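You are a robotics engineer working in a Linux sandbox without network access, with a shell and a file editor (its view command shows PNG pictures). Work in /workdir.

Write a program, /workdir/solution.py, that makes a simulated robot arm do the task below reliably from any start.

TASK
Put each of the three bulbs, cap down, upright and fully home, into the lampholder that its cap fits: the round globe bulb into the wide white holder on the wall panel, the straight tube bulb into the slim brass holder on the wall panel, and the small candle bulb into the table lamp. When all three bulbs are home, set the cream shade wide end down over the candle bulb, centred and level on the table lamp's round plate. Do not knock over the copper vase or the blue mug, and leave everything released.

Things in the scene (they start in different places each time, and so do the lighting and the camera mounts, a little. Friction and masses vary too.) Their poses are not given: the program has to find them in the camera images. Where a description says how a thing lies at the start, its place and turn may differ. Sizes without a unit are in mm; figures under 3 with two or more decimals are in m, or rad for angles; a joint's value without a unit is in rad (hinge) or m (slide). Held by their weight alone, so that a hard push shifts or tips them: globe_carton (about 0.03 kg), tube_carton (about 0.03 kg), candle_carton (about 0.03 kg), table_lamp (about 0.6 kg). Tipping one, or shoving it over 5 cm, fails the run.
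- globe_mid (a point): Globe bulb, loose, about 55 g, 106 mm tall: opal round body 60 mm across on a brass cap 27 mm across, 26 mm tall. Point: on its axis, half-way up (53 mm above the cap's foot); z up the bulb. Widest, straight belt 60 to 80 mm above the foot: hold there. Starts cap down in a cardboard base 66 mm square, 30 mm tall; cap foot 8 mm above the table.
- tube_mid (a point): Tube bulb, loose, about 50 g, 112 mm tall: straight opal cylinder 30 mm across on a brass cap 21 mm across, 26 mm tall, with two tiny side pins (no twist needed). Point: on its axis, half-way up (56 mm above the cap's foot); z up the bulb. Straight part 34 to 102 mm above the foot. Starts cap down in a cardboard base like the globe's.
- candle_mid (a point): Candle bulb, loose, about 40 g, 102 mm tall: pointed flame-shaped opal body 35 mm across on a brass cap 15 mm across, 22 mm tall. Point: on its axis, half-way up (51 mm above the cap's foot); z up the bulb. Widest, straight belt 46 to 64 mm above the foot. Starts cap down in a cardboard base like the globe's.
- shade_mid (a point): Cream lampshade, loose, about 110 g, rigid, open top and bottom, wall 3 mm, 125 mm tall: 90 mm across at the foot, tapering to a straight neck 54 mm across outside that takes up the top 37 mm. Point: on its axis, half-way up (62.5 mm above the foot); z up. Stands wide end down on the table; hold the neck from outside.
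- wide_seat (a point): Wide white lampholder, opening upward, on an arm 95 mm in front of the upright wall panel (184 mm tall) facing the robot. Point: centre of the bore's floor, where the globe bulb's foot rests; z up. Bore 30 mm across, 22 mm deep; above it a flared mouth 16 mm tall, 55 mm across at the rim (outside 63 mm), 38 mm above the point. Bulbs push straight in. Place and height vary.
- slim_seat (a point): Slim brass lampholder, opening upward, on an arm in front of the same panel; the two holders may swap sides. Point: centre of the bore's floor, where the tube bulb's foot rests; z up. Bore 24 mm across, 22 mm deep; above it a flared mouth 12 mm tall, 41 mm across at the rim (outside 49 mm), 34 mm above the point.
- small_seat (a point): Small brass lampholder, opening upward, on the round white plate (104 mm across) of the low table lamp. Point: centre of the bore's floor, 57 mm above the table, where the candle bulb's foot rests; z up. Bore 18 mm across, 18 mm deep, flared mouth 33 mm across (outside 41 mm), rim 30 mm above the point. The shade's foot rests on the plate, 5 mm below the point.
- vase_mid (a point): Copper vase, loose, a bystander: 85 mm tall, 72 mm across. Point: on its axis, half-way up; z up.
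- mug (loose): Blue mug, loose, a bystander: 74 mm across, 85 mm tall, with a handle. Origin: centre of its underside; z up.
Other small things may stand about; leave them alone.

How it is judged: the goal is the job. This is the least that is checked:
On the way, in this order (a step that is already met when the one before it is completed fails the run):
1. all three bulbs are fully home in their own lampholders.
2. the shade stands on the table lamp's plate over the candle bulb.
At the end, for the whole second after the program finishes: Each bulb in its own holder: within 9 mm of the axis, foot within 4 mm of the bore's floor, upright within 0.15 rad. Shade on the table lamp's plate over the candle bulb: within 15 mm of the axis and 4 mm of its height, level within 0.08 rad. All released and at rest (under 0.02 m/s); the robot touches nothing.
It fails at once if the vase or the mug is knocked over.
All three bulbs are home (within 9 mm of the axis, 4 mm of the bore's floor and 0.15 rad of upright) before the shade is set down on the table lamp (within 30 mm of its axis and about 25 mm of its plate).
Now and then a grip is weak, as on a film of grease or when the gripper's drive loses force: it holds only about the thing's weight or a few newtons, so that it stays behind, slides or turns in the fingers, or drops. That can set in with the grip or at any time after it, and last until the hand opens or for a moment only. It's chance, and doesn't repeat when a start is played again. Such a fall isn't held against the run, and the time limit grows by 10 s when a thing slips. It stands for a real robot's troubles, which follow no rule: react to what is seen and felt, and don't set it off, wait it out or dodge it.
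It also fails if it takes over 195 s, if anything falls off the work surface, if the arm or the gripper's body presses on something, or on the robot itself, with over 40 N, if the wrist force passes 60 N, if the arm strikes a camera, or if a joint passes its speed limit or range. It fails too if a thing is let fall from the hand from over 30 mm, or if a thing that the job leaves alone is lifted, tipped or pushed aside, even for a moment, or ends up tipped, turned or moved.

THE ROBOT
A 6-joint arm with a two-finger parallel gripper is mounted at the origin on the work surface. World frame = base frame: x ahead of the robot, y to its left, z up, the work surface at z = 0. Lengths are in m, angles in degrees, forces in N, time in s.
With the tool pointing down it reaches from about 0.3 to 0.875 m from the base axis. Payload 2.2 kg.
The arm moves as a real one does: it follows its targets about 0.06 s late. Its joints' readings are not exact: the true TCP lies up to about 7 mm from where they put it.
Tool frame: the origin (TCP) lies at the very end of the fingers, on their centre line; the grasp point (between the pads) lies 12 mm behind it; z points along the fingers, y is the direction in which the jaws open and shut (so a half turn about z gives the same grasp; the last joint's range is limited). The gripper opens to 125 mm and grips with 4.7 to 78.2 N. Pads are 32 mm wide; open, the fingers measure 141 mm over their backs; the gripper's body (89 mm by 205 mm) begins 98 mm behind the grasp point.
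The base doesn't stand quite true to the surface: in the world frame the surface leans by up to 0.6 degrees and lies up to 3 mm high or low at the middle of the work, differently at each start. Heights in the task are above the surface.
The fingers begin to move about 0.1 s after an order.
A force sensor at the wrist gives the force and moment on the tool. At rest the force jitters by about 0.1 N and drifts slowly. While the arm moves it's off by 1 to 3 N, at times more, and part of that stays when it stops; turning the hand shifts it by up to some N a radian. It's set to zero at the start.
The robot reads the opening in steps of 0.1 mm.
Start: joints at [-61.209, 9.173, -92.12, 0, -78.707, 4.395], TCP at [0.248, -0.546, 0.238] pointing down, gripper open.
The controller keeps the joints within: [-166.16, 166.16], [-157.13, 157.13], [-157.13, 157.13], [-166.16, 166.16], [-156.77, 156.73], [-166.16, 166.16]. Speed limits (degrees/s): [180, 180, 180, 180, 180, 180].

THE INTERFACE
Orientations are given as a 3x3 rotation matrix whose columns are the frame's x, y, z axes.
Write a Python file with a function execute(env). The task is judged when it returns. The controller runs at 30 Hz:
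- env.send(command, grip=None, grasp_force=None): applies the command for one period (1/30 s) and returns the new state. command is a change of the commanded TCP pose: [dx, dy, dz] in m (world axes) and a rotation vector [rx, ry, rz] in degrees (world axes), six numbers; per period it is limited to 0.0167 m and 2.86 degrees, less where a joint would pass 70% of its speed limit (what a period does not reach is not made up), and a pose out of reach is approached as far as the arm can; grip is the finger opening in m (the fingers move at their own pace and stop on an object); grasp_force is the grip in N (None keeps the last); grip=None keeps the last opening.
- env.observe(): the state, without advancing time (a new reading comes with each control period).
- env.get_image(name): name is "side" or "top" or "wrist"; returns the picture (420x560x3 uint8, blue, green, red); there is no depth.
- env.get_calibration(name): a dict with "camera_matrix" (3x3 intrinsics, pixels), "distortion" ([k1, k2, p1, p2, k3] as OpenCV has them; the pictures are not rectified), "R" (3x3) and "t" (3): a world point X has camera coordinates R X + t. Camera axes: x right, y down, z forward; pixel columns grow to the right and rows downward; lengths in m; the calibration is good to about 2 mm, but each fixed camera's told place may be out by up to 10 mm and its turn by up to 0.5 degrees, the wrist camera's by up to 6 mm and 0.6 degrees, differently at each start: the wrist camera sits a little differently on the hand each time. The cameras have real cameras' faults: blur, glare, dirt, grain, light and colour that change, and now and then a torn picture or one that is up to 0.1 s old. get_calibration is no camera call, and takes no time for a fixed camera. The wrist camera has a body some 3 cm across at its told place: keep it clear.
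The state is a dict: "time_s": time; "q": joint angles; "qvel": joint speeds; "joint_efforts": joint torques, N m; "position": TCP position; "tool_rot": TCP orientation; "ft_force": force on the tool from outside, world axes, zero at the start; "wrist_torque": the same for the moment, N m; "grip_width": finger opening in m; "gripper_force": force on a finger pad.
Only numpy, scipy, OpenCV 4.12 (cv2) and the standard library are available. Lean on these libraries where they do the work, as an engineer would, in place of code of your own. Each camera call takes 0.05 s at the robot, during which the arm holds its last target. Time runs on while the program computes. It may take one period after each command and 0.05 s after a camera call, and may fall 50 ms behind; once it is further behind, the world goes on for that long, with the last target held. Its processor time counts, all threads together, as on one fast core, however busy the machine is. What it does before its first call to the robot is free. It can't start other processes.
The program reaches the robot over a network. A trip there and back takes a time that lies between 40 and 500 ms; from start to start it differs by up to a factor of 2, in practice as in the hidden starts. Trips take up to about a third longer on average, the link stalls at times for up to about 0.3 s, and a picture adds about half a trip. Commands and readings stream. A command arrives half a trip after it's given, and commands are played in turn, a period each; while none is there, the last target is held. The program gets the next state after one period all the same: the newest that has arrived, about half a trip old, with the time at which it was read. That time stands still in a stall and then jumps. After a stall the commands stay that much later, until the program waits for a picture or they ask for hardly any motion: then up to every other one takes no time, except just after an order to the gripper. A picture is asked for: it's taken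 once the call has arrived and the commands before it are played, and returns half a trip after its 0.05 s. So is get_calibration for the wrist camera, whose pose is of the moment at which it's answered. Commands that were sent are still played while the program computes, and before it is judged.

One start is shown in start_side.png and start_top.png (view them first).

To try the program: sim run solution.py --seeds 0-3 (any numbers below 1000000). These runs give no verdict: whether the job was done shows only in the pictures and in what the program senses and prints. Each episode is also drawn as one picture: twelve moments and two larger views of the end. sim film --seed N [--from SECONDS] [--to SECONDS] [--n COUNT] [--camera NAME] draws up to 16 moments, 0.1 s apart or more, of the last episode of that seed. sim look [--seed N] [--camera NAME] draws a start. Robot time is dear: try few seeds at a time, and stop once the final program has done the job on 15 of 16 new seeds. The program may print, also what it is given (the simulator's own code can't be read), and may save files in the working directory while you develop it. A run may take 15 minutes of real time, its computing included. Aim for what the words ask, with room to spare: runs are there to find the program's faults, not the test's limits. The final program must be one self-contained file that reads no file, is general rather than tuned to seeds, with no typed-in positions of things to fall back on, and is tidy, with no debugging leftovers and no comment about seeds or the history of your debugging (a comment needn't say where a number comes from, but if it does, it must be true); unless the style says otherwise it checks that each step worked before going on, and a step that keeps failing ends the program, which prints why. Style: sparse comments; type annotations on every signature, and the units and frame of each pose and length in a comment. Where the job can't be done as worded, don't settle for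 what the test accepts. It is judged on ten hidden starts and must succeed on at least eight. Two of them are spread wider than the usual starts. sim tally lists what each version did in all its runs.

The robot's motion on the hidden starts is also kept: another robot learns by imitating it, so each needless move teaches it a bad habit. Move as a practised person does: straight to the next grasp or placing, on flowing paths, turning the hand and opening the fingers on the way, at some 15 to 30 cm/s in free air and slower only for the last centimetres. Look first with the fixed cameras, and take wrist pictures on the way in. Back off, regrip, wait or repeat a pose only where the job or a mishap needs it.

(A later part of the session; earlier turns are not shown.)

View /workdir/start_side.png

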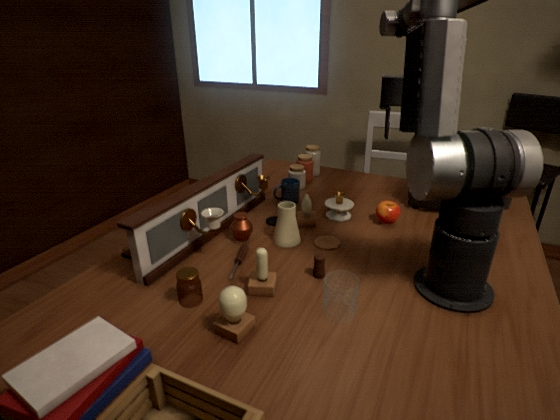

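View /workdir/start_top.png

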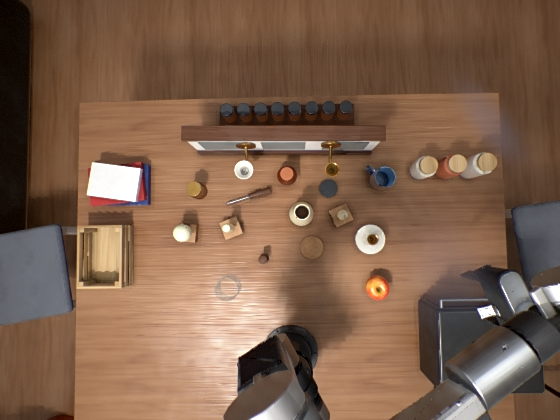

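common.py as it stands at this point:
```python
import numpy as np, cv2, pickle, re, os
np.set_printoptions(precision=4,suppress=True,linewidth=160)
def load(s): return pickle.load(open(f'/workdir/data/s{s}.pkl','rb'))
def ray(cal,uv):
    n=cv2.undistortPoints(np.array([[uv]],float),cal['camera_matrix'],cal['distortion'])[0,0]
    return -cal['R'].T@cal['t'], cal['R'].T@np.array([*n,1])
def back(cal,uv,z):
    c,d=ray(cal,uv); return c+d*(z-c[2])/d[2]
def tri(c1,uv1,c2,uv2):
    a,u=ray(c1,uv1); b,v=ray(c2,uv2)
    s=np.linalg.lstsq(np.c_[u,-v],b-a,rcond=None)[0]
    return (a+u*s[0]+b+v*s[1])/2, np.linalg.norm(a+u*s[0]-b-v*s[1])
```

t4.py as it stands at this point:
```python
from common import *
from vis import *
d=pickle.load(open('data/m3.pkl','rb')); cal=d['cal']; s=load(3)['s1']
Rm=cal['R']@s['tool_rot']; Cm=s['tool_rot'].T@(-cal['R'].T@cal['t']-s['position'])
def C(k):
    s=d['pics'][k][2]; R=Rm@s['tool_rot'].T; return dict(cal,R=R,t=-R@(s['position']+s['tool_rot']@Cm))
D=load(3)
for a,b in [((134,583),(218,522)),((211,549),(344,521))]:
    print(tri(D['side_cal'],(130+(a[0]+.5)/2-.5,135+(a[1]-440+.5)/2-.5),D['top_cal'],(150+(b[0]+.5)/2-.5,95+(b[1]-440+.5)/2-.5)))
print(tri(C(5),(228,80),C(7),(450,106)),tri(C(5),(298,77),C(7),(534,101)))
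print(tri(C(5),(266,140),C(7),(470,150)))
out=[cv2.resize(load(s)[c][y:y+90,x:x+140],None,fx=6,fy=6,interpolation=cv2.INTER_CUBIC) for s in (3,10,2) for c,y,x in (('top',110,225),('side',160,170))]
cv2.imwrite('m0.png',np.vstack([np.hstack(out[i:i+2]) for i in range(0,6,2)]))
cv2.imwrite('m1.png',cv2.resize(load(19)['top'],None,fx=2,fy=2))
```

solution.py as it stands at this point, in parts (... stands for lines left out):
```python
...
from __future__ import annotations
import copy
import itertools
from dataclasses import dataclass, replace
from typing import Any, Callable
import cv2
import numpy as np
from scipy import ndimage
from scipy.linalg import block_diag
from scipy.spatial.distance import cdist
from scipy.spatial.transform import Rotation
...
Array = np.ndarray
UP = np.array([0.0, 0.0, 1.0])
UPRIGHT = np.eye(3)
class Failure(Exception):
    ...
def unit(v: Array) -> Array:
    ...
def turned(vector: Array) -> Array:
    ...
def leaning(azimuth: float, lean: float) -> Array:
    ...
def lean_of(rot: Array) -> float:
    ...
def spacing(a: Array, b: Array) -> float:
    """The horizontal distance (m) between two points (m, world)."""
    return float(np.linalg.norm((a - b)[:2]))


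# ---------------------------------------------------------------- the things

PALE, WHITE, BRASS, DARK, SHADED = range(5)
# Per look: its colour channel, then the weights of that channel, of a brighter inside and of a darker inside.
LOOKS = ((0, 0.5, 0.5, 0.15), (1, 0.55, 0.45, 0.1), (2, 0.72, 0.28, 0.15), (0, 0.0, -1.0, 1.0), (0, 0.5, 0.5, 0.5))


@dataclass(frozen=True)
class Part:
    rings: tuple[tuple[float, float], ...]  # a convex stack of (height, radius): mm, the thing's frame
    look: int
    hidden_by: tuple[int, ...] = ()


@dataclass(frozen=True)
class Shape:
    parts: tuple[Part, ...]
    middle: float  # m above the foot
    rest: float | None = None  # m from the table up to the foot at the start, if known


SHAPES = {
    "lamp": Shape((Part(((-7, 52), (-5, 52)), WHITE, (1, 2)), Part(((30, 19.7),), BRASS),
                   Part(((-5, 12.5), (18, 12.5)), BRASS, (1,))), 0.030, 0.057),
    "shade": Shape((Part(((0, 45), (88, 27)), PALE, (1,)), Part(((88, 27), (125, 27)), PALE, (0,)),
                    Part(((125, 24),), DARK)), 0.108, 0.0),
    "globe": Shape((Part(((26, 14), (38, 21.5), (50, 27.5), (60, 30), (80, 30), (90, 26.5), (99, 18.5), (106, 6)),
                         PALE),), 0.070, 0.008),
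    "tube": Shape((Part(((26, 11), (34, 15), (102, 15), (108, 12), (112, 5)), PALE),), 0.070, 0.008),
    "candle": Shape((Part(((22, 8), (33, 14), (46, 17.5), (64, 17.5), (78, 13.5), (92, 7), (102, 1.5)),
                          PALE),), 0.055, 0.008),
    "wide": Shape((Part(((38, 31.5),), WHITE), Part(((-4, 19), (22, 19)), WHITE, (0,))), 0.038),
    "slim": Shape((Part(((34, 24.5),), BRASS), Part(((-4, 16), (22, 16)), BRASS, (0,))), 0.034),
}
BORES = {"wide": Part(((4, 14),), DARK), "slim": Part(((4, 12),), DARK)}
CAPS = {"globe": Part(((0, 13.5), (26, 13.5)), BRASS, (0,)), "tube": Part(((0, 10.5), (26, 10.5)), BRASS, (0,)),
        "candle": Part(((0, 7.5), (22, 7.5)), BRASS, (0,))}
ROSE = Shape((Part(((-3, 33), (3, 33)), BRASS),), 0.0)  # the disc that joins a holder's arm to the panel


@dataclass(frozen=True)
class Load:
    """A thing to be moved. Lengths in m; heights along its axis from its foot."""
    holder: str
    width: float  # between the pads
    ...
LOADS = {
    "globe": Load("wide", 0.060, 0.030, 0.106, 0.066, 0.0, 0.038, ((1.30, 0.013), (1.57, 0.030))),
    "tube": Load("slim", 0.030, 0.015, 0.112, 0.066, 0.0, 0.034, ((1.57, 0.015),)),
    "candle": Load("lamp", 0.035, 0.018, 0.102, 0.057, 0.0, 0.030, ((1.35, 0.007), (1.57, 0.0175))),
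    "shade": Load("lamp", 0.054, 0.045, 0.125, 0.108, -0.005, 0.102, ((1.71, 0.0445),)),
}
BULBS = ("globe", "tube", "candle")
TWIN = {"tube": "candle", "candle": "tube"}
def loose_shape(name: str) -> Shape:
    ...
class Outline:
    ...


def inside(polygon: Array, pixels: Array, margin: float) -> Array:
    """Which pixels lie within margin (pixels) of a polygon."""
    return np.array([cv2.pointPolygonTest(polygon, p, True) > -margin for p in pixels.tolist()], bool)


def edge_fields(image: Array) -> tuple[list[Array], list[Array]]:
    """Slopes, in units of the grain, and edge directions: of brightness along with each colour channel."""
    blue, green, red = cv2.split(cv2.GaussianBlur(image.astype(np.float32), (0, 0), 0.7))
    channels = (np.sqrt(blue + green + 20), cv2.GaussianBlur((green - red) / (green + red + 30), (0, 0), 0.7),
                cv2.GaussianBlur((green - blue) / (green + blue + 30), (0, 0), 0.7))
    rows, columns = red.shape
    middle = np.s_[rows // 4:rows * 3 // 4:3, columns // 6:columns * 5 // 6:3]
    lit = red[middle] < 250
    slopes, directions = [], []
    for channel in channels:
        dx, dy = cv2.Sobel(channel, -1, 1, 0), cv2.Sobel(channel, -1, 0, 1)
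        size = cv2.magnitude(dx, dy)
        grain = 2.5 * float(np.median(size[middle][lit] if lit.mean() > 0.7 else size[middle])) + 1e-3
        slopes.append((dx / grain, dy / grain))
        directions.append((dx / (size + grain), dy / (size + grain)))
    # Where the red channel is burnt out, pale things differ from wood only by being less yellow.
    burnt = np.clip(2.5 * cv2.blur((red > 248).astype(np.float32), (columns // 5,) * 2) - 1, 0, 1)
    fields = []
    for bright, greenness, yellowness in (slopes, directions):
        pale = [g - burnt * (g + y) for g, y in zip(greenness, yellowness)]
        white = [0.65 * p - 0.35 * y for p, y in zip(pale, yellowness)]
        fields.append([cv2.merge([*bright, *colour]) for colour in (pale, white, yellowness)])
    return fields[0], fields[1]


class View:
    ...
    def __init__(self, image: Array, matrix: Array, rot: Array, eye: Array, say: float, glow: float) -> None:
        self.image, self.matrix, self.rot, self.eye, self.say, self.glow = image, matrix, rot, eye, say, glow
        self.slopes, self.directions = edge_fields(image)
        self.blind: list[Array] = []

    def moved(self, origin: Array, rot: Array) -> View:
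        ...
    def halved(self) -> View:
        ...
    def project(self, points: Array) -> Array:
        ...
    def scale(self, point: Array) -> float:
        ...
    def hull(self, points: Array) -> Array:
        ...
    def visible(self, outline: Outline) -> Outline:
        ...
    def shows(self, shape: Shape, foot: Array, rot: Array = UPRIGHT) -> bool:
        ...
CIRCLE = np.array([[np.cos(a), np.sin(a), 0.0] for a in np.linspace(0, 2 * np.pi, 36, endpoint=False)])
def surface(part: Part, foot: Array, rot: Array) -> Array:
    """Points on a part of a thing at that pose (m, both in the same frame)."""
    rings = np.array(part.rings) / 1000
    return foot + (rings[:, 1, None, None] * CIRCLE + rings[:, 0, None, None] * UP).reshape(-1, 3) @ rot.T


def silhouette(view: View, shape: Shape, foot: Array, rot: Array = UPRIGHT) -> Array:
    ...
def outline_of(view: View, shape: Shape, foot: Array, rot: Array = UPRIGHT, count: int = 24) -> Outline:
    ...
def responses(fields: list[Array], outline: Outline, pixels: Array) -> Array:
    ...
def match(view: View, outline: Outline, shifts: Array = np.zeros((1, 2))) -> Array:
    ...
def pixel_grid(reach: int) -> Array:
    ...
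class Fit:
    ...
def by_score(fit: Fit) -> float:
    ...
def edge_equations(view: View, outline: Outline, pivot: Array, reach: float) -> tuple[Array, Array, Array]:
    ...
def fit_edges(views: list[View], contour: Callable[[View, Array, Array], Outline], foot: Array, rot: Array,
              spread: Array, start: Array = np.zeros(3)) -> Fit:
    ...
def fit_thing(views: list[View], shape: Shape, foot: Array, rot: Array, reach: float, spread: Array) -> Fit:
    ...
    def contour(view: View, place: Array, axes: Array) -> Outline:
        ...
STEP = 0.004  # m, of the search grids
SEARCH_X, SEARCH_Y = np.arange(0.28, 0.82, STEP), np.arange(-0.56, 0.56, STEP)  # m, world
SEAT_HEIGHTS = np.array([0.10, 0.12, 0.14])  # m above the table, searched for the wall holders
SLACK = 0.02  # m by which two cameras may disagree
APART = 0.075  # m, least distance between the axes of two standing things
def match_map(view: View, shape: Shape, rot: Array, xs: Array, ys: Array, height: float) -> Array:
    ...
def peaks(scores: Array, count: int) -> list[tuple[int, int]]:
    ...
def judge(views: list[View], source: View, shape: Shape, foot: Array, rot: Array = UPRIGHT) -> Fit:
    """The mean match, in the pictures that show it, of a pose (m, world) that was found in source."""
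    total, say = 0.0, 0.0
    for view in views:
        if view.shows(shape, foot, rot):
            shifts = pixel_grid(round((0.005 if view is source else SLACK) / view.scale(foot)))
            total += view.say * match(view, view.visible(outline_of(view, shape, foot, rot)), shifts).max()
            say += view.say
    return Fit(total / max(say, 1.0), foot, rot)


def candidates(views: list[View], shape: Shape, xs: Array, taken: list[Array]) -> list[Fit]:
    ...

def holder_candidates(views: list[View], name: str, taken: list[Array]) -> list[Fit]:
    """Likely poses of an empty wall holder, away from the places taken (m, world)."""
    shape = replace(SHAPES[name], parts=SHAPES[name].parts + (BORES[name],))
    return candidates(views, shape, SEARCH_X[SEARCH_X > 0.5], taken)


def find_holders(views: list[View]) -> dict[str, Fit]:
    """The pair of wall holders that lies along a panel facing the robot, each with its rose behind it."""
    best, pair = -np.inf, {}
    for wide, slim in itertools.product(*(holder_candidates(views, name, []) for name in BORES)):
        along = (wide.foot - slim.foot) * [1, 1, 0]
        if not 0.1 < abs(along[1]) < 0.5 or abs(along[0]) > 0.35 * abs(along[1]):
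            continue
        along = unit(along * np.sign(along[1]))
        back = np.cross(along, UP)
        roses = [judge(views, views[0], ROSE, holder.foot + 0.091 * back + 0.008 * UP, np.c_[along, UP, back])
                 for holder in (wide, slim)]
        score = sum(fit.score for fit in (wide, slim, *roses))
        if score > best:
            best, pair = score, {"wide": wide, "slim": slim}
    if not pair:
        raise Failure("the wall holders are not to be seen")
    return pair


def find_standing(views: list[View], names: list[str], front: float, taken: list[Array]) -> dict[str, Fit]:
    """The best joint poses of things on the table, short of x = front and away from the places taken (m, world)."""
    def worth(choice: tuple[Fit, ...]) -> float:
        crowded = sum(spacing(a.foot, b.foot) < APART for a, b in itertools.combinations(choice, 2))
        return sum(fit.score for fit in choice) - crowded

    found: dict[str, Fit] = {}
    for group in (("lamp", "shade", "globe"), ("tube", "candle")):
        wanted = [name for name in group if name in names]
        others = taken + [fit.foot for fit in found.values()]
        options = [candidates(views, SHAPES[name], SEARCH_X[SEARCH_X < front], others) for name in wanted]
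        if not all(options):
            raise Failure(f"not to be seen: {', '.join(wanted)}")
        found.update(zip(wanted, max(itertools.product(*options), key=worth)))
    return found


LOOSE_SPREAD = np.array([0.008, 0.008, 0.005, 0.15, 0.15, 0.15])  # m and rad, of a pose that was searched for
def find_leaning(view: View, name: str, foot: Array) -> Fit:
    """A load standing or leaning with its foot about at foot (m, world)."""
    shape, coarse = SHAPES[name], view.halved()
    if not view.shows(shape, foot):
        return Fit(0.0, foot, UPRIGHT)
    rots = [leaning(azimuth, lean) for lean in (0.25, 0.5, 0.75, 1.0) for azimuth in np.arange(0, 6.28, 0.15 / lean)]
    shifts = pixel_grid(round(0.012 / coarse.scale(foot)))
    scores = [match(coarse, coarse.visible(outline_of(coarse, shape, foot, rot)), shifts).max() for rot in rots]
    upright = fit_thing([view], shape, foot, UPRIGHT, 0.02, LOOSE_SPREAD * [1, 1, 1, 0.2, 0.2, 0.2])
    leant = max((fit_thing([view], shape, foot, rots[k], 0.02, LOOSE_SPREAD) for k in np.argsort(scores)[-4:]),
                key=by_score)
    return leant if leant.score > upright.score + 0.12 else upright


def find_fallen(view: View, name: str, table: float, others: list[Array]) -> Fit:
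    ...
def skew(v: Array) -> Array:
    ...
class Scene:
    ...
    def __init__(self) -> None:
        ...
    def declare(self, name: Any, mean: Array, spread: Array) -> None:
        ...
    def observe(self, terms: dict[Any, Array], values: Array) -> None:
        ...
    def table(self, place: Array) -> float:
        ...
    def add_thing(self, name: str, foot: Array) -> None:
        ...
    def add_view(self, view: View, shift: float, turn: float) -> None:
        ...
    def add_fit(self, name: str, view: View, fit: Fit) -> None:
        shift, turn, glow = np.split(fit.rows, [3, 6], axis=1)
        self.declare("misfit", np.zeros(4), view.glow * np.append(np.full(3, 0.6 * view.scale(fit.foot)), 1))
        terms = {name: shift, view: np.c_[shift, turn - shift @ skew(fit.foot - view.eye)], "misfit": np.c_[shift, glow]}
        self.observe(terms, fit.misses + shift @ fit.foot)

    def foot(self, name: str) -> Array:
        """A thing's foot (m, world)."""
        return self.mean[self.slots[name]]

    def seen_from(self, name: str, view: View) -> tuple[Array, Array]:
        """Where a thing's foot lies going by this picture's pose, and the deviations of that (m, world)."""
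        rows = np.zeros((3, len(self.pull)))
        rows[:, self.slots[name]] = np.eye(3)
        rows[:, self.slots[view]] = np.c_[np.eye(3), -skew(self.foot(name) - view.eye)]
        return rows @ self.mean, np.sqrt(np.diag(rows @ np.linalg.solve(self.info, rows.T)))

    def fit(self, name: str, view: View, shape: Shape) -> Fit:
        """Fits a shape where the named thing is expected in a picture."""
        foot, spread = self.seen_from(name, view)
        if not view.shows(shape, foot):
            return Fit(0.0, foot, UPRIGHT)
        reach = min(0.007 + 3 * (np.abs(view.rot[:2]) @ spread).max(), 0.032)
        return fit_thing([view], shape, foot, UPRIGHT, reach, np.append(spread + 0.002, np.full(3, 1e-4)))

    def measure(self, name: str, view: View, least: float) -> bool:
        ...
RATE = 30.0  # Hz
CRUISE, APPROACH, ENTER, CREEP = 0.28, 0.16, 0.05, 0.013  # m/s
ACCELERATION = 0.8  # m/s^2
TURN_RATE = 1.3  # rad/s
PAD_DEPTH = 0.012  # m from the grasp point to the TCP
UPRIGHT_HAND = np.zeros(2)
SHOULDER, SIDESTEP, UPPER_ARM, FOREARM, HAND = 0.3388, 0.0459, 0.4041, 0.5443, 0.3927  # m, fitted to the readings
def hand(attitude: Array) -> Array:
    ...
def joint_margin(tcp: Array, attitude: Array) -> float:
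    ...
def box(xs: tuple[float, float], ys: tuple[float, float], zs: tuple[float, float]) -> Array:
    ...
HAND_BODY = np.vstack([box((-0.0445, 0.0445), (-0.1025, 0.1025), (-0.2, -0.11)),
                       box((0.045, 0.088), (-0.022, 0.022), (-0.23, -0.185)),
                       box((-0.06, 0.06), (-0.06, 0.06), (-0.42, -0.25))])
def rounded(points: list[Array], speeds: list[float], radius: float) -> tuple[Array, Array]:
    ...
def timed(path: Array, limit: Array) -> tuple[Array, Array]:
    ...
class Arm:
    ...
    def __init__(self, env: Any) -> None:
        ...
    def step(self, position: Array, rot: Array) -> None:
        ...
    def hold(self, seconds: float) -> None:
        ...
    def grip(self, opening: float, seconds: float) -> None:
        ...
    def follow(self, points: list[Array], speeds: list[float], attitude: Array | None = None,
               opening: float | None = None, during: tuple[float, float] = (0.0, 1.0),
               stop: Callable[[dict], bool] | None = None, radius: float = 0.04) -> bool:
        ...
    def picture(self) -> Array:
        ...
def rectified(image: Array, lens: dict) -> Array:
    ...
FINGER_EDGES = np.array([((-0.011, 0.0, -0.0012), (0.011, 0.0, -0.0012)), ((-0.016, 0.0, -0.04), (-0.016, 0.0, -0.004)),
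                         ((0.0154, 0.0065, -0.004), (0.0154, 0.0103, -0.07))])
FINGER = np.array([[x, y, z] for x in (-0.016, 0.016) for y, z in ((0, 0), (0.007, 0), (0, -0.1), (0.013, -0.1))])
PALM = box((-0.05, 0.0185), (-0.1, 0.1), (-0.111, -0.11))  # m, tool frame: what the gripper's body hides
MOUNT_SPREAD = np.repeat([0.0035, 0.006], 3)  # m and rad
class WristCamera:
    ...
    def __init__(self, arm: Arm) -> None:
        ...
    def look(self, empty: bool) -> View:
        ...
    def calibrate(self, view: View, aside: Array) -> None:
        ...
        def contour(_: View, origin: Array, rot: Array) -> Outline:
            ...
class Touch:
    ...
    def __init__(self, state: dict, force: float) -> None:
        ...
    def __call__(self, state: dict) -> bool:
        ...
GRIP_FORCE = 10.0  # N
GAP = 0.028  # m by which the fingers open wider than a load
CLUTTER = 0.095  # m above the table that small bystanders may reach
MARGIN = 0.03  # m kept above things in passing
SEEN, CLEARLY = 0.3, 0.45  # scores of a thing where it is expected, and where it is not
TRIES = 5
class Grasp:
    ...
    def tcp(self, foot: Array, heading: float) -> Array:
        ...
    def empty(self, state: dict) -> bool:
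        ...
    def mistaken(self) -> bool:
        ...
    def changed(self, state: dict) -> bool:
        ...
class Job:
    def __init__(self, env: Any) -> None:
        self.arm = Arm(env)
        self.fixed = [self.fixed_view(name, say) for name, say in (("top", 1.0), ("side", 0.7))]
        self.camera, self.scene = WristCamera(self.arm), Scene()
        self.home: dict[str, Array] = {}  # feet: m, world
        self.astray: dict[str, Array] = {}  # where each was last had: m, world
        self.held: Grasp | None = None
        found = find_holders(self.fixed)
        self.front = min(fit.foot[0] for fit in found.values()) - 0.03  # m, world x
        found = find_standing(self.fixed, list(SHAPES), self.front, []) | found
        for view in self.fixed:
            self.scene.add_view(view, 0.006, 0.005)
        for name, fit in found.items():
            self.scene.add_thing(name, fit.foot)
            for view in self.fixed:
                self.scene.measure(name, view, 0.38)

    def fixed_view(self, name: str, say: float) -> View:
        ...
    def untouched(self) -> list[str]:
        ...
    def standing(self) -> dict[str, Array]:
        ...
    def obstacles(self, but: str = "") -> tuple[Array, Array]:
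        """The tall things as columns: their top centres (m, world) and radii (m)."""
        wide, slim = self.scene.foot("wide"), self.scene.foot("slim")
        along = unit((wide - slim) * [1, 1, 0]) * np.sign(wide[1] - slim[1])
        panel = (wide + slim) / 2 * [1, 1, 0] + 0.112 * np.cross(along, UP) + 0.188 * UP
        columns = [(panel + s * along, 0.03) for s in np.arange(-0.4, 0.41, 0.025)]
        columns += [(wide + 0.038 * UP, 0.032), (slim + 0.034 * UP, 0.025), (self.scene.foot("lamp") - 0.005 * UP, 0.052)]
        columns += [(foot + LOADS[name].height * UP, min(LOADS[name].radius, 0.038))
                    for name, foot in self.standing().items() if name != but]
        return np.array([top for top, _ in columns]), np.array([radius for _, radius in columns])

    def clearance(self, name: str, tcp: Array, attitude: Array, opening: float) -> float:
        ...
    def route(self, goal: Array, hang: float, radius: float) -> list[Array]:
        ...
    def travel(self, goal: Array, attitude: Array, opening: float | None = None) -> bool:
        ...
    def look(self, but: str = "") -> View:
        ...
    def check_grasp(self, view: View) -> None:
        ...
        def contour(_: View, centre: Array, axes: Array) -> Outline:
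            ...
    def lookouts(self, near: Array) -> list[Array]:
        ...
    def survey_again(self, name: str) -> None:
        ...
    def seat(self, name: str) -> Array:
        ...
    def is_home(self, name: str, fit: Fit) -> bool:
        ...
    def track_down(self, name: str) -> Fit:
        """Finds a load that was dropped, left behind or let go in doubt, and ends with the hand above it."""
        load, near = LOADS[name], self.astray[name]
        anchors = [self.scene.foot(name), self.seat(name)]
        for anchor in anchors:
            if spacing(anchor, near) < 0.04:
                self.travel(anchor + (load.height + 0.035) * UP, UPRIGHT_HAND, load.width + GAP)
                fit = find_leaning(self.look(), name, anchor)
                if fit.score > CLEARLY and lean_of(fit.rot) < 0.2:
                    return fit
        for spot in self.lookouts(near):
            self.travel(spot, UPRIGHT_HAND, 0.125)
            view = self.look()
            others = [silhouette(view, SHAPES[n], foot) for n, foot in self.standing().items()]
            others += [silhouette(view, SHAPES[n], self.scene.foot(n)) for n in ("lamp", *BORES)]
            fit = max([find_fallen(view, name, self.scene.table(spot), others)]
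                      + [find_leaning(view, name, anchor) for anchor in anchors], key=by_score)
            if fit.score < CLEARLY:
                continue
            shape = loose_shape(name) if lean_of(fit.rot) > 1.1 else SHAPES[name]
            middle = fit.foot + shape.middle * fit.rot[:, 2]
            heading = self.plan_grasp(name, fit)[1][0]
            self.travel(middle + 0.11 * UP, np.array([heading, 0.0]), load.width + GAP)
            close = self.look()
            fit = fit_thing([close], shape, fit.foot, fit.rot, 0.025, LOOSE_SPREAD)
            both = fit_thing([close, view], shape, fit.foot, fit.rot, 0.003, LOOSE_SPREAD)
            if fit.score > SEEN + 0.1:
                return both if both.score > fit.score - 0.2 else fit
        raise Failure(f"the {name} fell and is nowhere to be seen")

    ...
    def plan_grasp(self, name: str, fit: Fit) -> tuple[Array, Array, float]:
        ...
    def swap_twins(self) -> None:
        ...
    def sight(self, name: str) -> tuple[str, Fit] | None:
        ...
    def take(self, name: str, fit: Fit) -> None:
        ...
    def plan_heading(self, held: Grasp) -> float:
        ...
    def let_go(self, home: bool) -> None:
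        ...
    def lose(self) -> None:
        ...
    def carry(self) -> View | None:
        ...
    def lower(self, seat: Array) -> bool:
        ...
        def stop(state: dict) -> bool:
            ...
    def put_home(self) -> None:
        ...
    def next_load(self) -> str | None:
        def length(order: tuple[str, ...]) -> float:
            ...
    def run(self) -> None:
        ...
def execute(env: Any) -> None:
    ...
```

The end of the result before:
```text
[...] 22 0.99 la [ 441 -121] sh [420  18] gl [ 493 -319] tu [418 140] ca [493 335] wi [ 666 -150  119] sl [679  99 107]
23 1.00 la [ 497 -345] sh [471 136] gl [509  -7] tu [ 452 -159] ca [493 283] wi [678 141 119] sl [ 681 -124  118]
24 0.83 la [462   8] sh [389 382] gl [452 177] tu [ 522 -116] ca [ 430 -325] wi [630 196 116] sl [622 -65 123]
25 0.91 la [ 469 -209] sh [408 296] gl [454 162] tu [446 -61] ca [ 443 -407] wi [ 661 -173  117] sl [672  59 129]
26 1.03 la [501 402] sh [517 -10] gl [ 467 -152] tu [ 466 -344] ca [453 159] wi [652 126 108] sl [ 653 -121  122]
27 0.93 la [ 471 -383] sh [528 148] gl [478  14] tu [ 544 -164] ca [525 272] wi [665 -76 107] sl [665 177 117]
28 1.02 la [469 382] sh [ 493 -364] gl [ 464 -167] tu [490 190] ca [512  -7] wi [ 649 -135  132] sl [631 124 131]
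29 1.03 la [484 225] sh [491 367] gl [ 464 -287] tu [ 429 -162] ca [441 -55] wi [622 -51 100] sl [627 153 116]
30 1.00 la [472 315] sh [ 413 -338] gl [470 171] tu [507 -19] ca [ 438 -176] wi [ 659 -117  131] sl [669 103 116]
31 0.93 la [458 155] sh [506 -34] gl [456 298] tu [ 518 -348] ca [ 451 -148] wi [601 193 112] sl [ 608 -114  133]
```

```bash
cd /workdir; python3 - <<'E'
s=open('solution.py').read()
def rep(a,b,n=1):
    global s
    assert s.count(a)>=1,a
    s=s.replace(a,b)
rep('''    hidden_by: tuple[int, ...] = ()
''','''    hidden_by: tuple[int, ...] = ()
    level: float | None = None  # mm: if given, the stack runs along the thing's x at this height
''')
rep('''SHAPES = {
    "lamp"''','''ROSE = Part(((88, 33), (94, 33)), BRASS, (0, 1), 8)  # the disc that joins a wall holder's arm to the panel
SHAPES = {
    "lamp"''')
rep('WHITE, (0,))), 0.038)','WHITE, (0,)), ROSE), 0.038)')
rep('BRASS, (0,))), 0.034)','BRASS, (0,)), ROSE), 0.034)')
rep('''ROSE = Shape((Part(((-3, 33), (3, 33)), BRASS),), 0.0)  # the disc that joins a holder's arm to the panel
''','')
rep('''    return foot + (rings[:, 1, None, None] * CIRCLE + rings[:, 0, None, None] * UP).reshape(-1, 3) @ rot.T
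''','''    points = (rings[:, 1, None, None] * CIRCLE + rings[:, 0, None, None] * UP).reshape(-1, 3)
    if part.level is not None:
        points = points[:, ::-1] + part.level / 1000 * UP
    return foot + points @ rot.T
''')
rep('parts=SHAPES[name].parts + (BORES[name],))','parts=SHAPES[name].parts[:2] + (BORES[name],))')
a=s.index('def find_holders'); b=s.index('def find_standing')
s=s[:a]+'''def panel_axes(wide: Array, slim: Array) -> Array:
    """The wall panel's axes (world; x into it) from the two holders' seats (m, world)."""
    along = (wide - slim) * np.sign(wide[1] - slim[1])
    return turned(np.arctan2(-along[0], along[1]) * UP)


def find_holders(views: list[View]) -> dict[str, Fit]:
    """The pair of wall holders that lies along a panel facing the robot, each with its rose behind it."""
    best, pair, rose = -np.inf, {}, Shape((replace(ROSE, hidden_by=()),), 0.0)
    for wide, slim in itertools.product(*(holder_candidates(views, name, []) for name in BORES)):
        axes = panel_axes(wide.foot, slim.foot)
        if 0.1 < spacing(wide.foot, slim.foot) < 0.5 and axes[0, 0] > 0.94:
            score = sum(fit.score + judge(views, views[0], rose, fit.foot, axes).score for fit in (wide, slim))
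            if score > best:
                best, pair = score, {"wide": wide, "slim": slim}
    if not pair:
        raise Failure("the wall holders are not to be seen")
    return pair


'''+s[b:]
rep('''        self.declare("misfit", np.zeros(4), view.glow * np.append(np.full(3, 0.6 * view.scale(fit.foot)), 1))
        terms = {name: shift, view: np.c_[shift, turn - shift @ skew(fit.foot - view.eye)], "misfit": np.c_[shift, glow]}
''','''        blur = 0.6 * view.glow * view.scale(fit.foot)
        self.declare("misfit", np.zeros(5), np.array([blur, blur, blur, 0.05, view.glow]))
        terms = {name: shift, view: np.c_[shift, turn - shift @ skew(fit.foot - view.eye)],
                 "misfit": np.c_[shift, turn[:, 2], glow]}
''')
rep('''    def seen_from(''','''    def axes(self, name: str) -> Array:
        """A thing's axes (world)."""
        return panel_axes(self.foot("wide"), self.foot("slim")) if name in BORES else UPRIGHT

    def seen_from(''')
rep('''        if not view.shows(shape, foot):
            return Fit(0.0, foot, UPRIGHT)
        reach = min''','''        if not view.shows(shape, foot, self.axes(name)):
            return Fit(0.0, foot, UPRIGHT)
        reach = min''')
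rep('''fit_thing([view], shape, foot, UPRIGHT, reach, np.append(spread + 0.002, np.full(3, 1e-4)))''','''fit_thing([view], shape, foot, self.axes(name), reach, np.append(spread + 0.002, [1e-4, 1e-4, 0.03]))''')
rep('''            self.scene.add_thing(name, fit.foot)
            for view in self.fixed:
                self.scene.measure(name, view, 0.38)
''','''            self.scene.add_thing(name, fit.foot)
        for name, view in itertools.product(found, self.fixed):
            self.scene.measure(name, view, 0.38)
''')
rep('''        along = unit((wide - slim) * [1, 1, 0]) * np.sign(wide[1] - slim[1])
        panel = (wide + slim) / 2 * [1, 1, 0] + 0.112 * np.cross(along, UP) + 0.188 * UP
''','''        back, along, _ = panel_axes(wide, slim).T
        panel = (wide + slim) / 2 * [1, 1, 0] + 0.112 * back + 0.188 * UP
''')
rep('''            others += [silhouette(view, SHAPES[n], self.scene.foot(n)) for n in ("lamp", *BORES)]
''','''            others += [view.hull(surface(SHAPES[n].parts[0], self.scene.foot(n), UPRIGHT)) for n in ("lamp", *BORES)]
''')
# burnt-out weighting
rep('tuple[list[Array], list[Array]]:\n    """Slopes, in units of the grain, and edge directions: of brightness along with each colour channel."""',
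    'tuple[list[Array], list[Array], Array]:\n    """Slopes, in units of the grain, and edge directions, of brightness along with each colour channel;\n    and how far each place is burnt out."""')
rep('return fields[0], fields[1]','return fields[0], fields[1], burnt')
rep('self.slopes, self.directions = edge_fields','self.slopes, self.directions, self.burnt = edge_fields')
rep('''            total += view.say * match(view, view.visible(outline_of(view, shape, foot, rot)), shifts).max()
            say += view.say
''','''            outline = view.visible(outline_of(view, shape, foot, rot))
            column, row = view.project(outline.points).mean(axis=0).astype(int)
            weight = view.say * (1 - 0.7 * view.burnt[row, column])
            total, say = total + weight * match(view, outline, shifts).max(), say + weight
''')
open('solution.py','w').write(s)
E
cat > t7.py <<'E'
from common import *
import solution as S
from solution import *
from types import SimpleNamespace as NS
m=pickle.load(open('data/m3.pkl','rb')); L=pickle.load(open('old/s3.pkl','rb'))
pics=[(p[1],p[2],True) for p in m['pics'][1:]]+[(p[1],p[2],False) for p in L['pics'][2:4]+L['pics'][7:8]]
cal,st=L['cal']['wrist']
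arm=NS(env=NS(get_calibration=lambda n:cal,observe=lambda:st)); cam=WristCamera(arm)
def view(im,s,e):
    arm.picture=lambda:im; arm.state=s; return cam.look(e).moved(s['position'],s['tool_rot'])
for p in pics: view(*p)
V=[view(p[0],p[1],False) for p in pics]
for n in ('wide','slim'): SHAPES[n]=replace(SHAPES[n],parts=SHAPES[n].parts[:2])
P=dict(globe=(.437,.031,.004),tube=(.418,-.345,.004),candle=(.468,.368,.004),shade=(.51,.202,-.004),lamp=(.447,-.203,.052),wide=(.645,.101,.127),slim=(.653,-.11,.118))
for r in (31,32,33,34):
  for n in ('wide','slim'): SHAPES['r'+n]=Shape((Part(((88,r),(94,r)),BRASS,(),8),),0.); P['r'+n]=P[n]; 
  E=Scene(); E.axes=lambda n:panel_axes(np.array(P['wide']),np.array(P['slim']))
  for n,f in P.items(): E.add_thing(n,np.array(f))
  for k,v in enumerate(V):
    v.glow=.5; E.add_view(v,.0007,.001)
    for n in P:
        if k>=12 and n in('tube','globe','candle'): continue
        f=E.fit(n,v,SHAPES[n])
        if f.score>.4:
            E.add_fit(n,v,f)
            if n[0]=='r' and r==33: print(k,n,f.foot,round(f.score,2),f.misses.std().round(2))
  print(r,{n:(E.foot(n)*1000).round(1).tolist() for n in P if n[0] in 'rw' or n=='slim'})
print({n:(E.foot(n)*1000).round(1).tolist() for n in P})
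out=[]
for k,n in ((4,'slim'),(5,'slim'),(6,'wide'),(13,'slim'),(14,'wide'),(14,'slim')):
    v=V[k]; p=v.project(outline_of(v,SHAPES['r'+n],E.seen_from('r'+n,v)[0],E.axes(n),40).points); c=p.mean(0)
    z=cv2.resize(cv2.getRectSubPix(v.image,(130,80),tuple(c)),None,fx=4,fy=4,interpolation=cv2.INTER_CUBIC)
    for q in p: cv2.circle(z,tuple(((q-c+[65,40])*4-.5).round().astype(int)),1,(255,0,0),-1)
    out.append(z)
cv2.imwrite('m0.png',np.vstack([np.hstack(out[:3]),np.hstack(out[3:])]))
E
python3 t7.py
```

View /workdir/m0.png

```text
31 {'wide': [644.3, 101.4, 126.0], 'slim': [654.0, -109.6, 115.6], 'rwide': [641.6, 99.7, 118.7], 'rslim': [651.8, -109.4, 108.2]}
32 {'wide': [644.3, 101.4, 125.8], 'slim': [653.9, -109.6, 115.3], 'rwide': [641.6, 100.4, 118.1], 'rslim': [652.4, -109.3, 104.6]}
4 rwide [0.6395 0.095  0.1233] 0.63 0.25
4 rslim [ 0.6513 -0.1102  0.1039] 0.65 0.32
5 rslim [ 0.6509 -0.1102  0.1046] 0.65 0.23
6 rwide [0.6418 0.0997 0.1177] 0.65 0.27
6 rslim [ 0.6531 -0.1102  0.1026] 0.63 0.31
13 rslim [ 0.6515 -0.1093  0.1022] 0.67 0.29
14 rwide [0.6429 0.1011 0.1159] 0.67 0.22
14 rslim [ 0.6542 -0.1093  0.1022] 0.64 0.34
33 {'wide': [644.2, 101.5, 125.6], 'slim': [653.9, -109.7, 115.0], 'rwide': [641.8, 100.7, 116.9], 'rslim': [652.7, -109.4, 102.8]}
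34 {'wide': [644.2, 101.5, 125.5], 'slim': [653.9, -109.8, 114.9], 'rwide': [641.6, 99.9, 118.1], 'rslim': [652.7, -109.4, 102.7]}
{'globe': [435.7, 29.8, 3.0], 'tube': [419.2, -347.6, 1.3], 'candle': [464.4, 367.6, 4.4], 'shade': [508.3, 201.0, -6.3], 'lamp': [447.7, -205.8, 50.2], 'wide': [644.2, 101.5, 125.5], 'slim': [653.9, -109.8, 114.9], 'rwide': [641.6, 99.9, 118.1], 'rslim': [652.7, -109.4, 102.7]}
```

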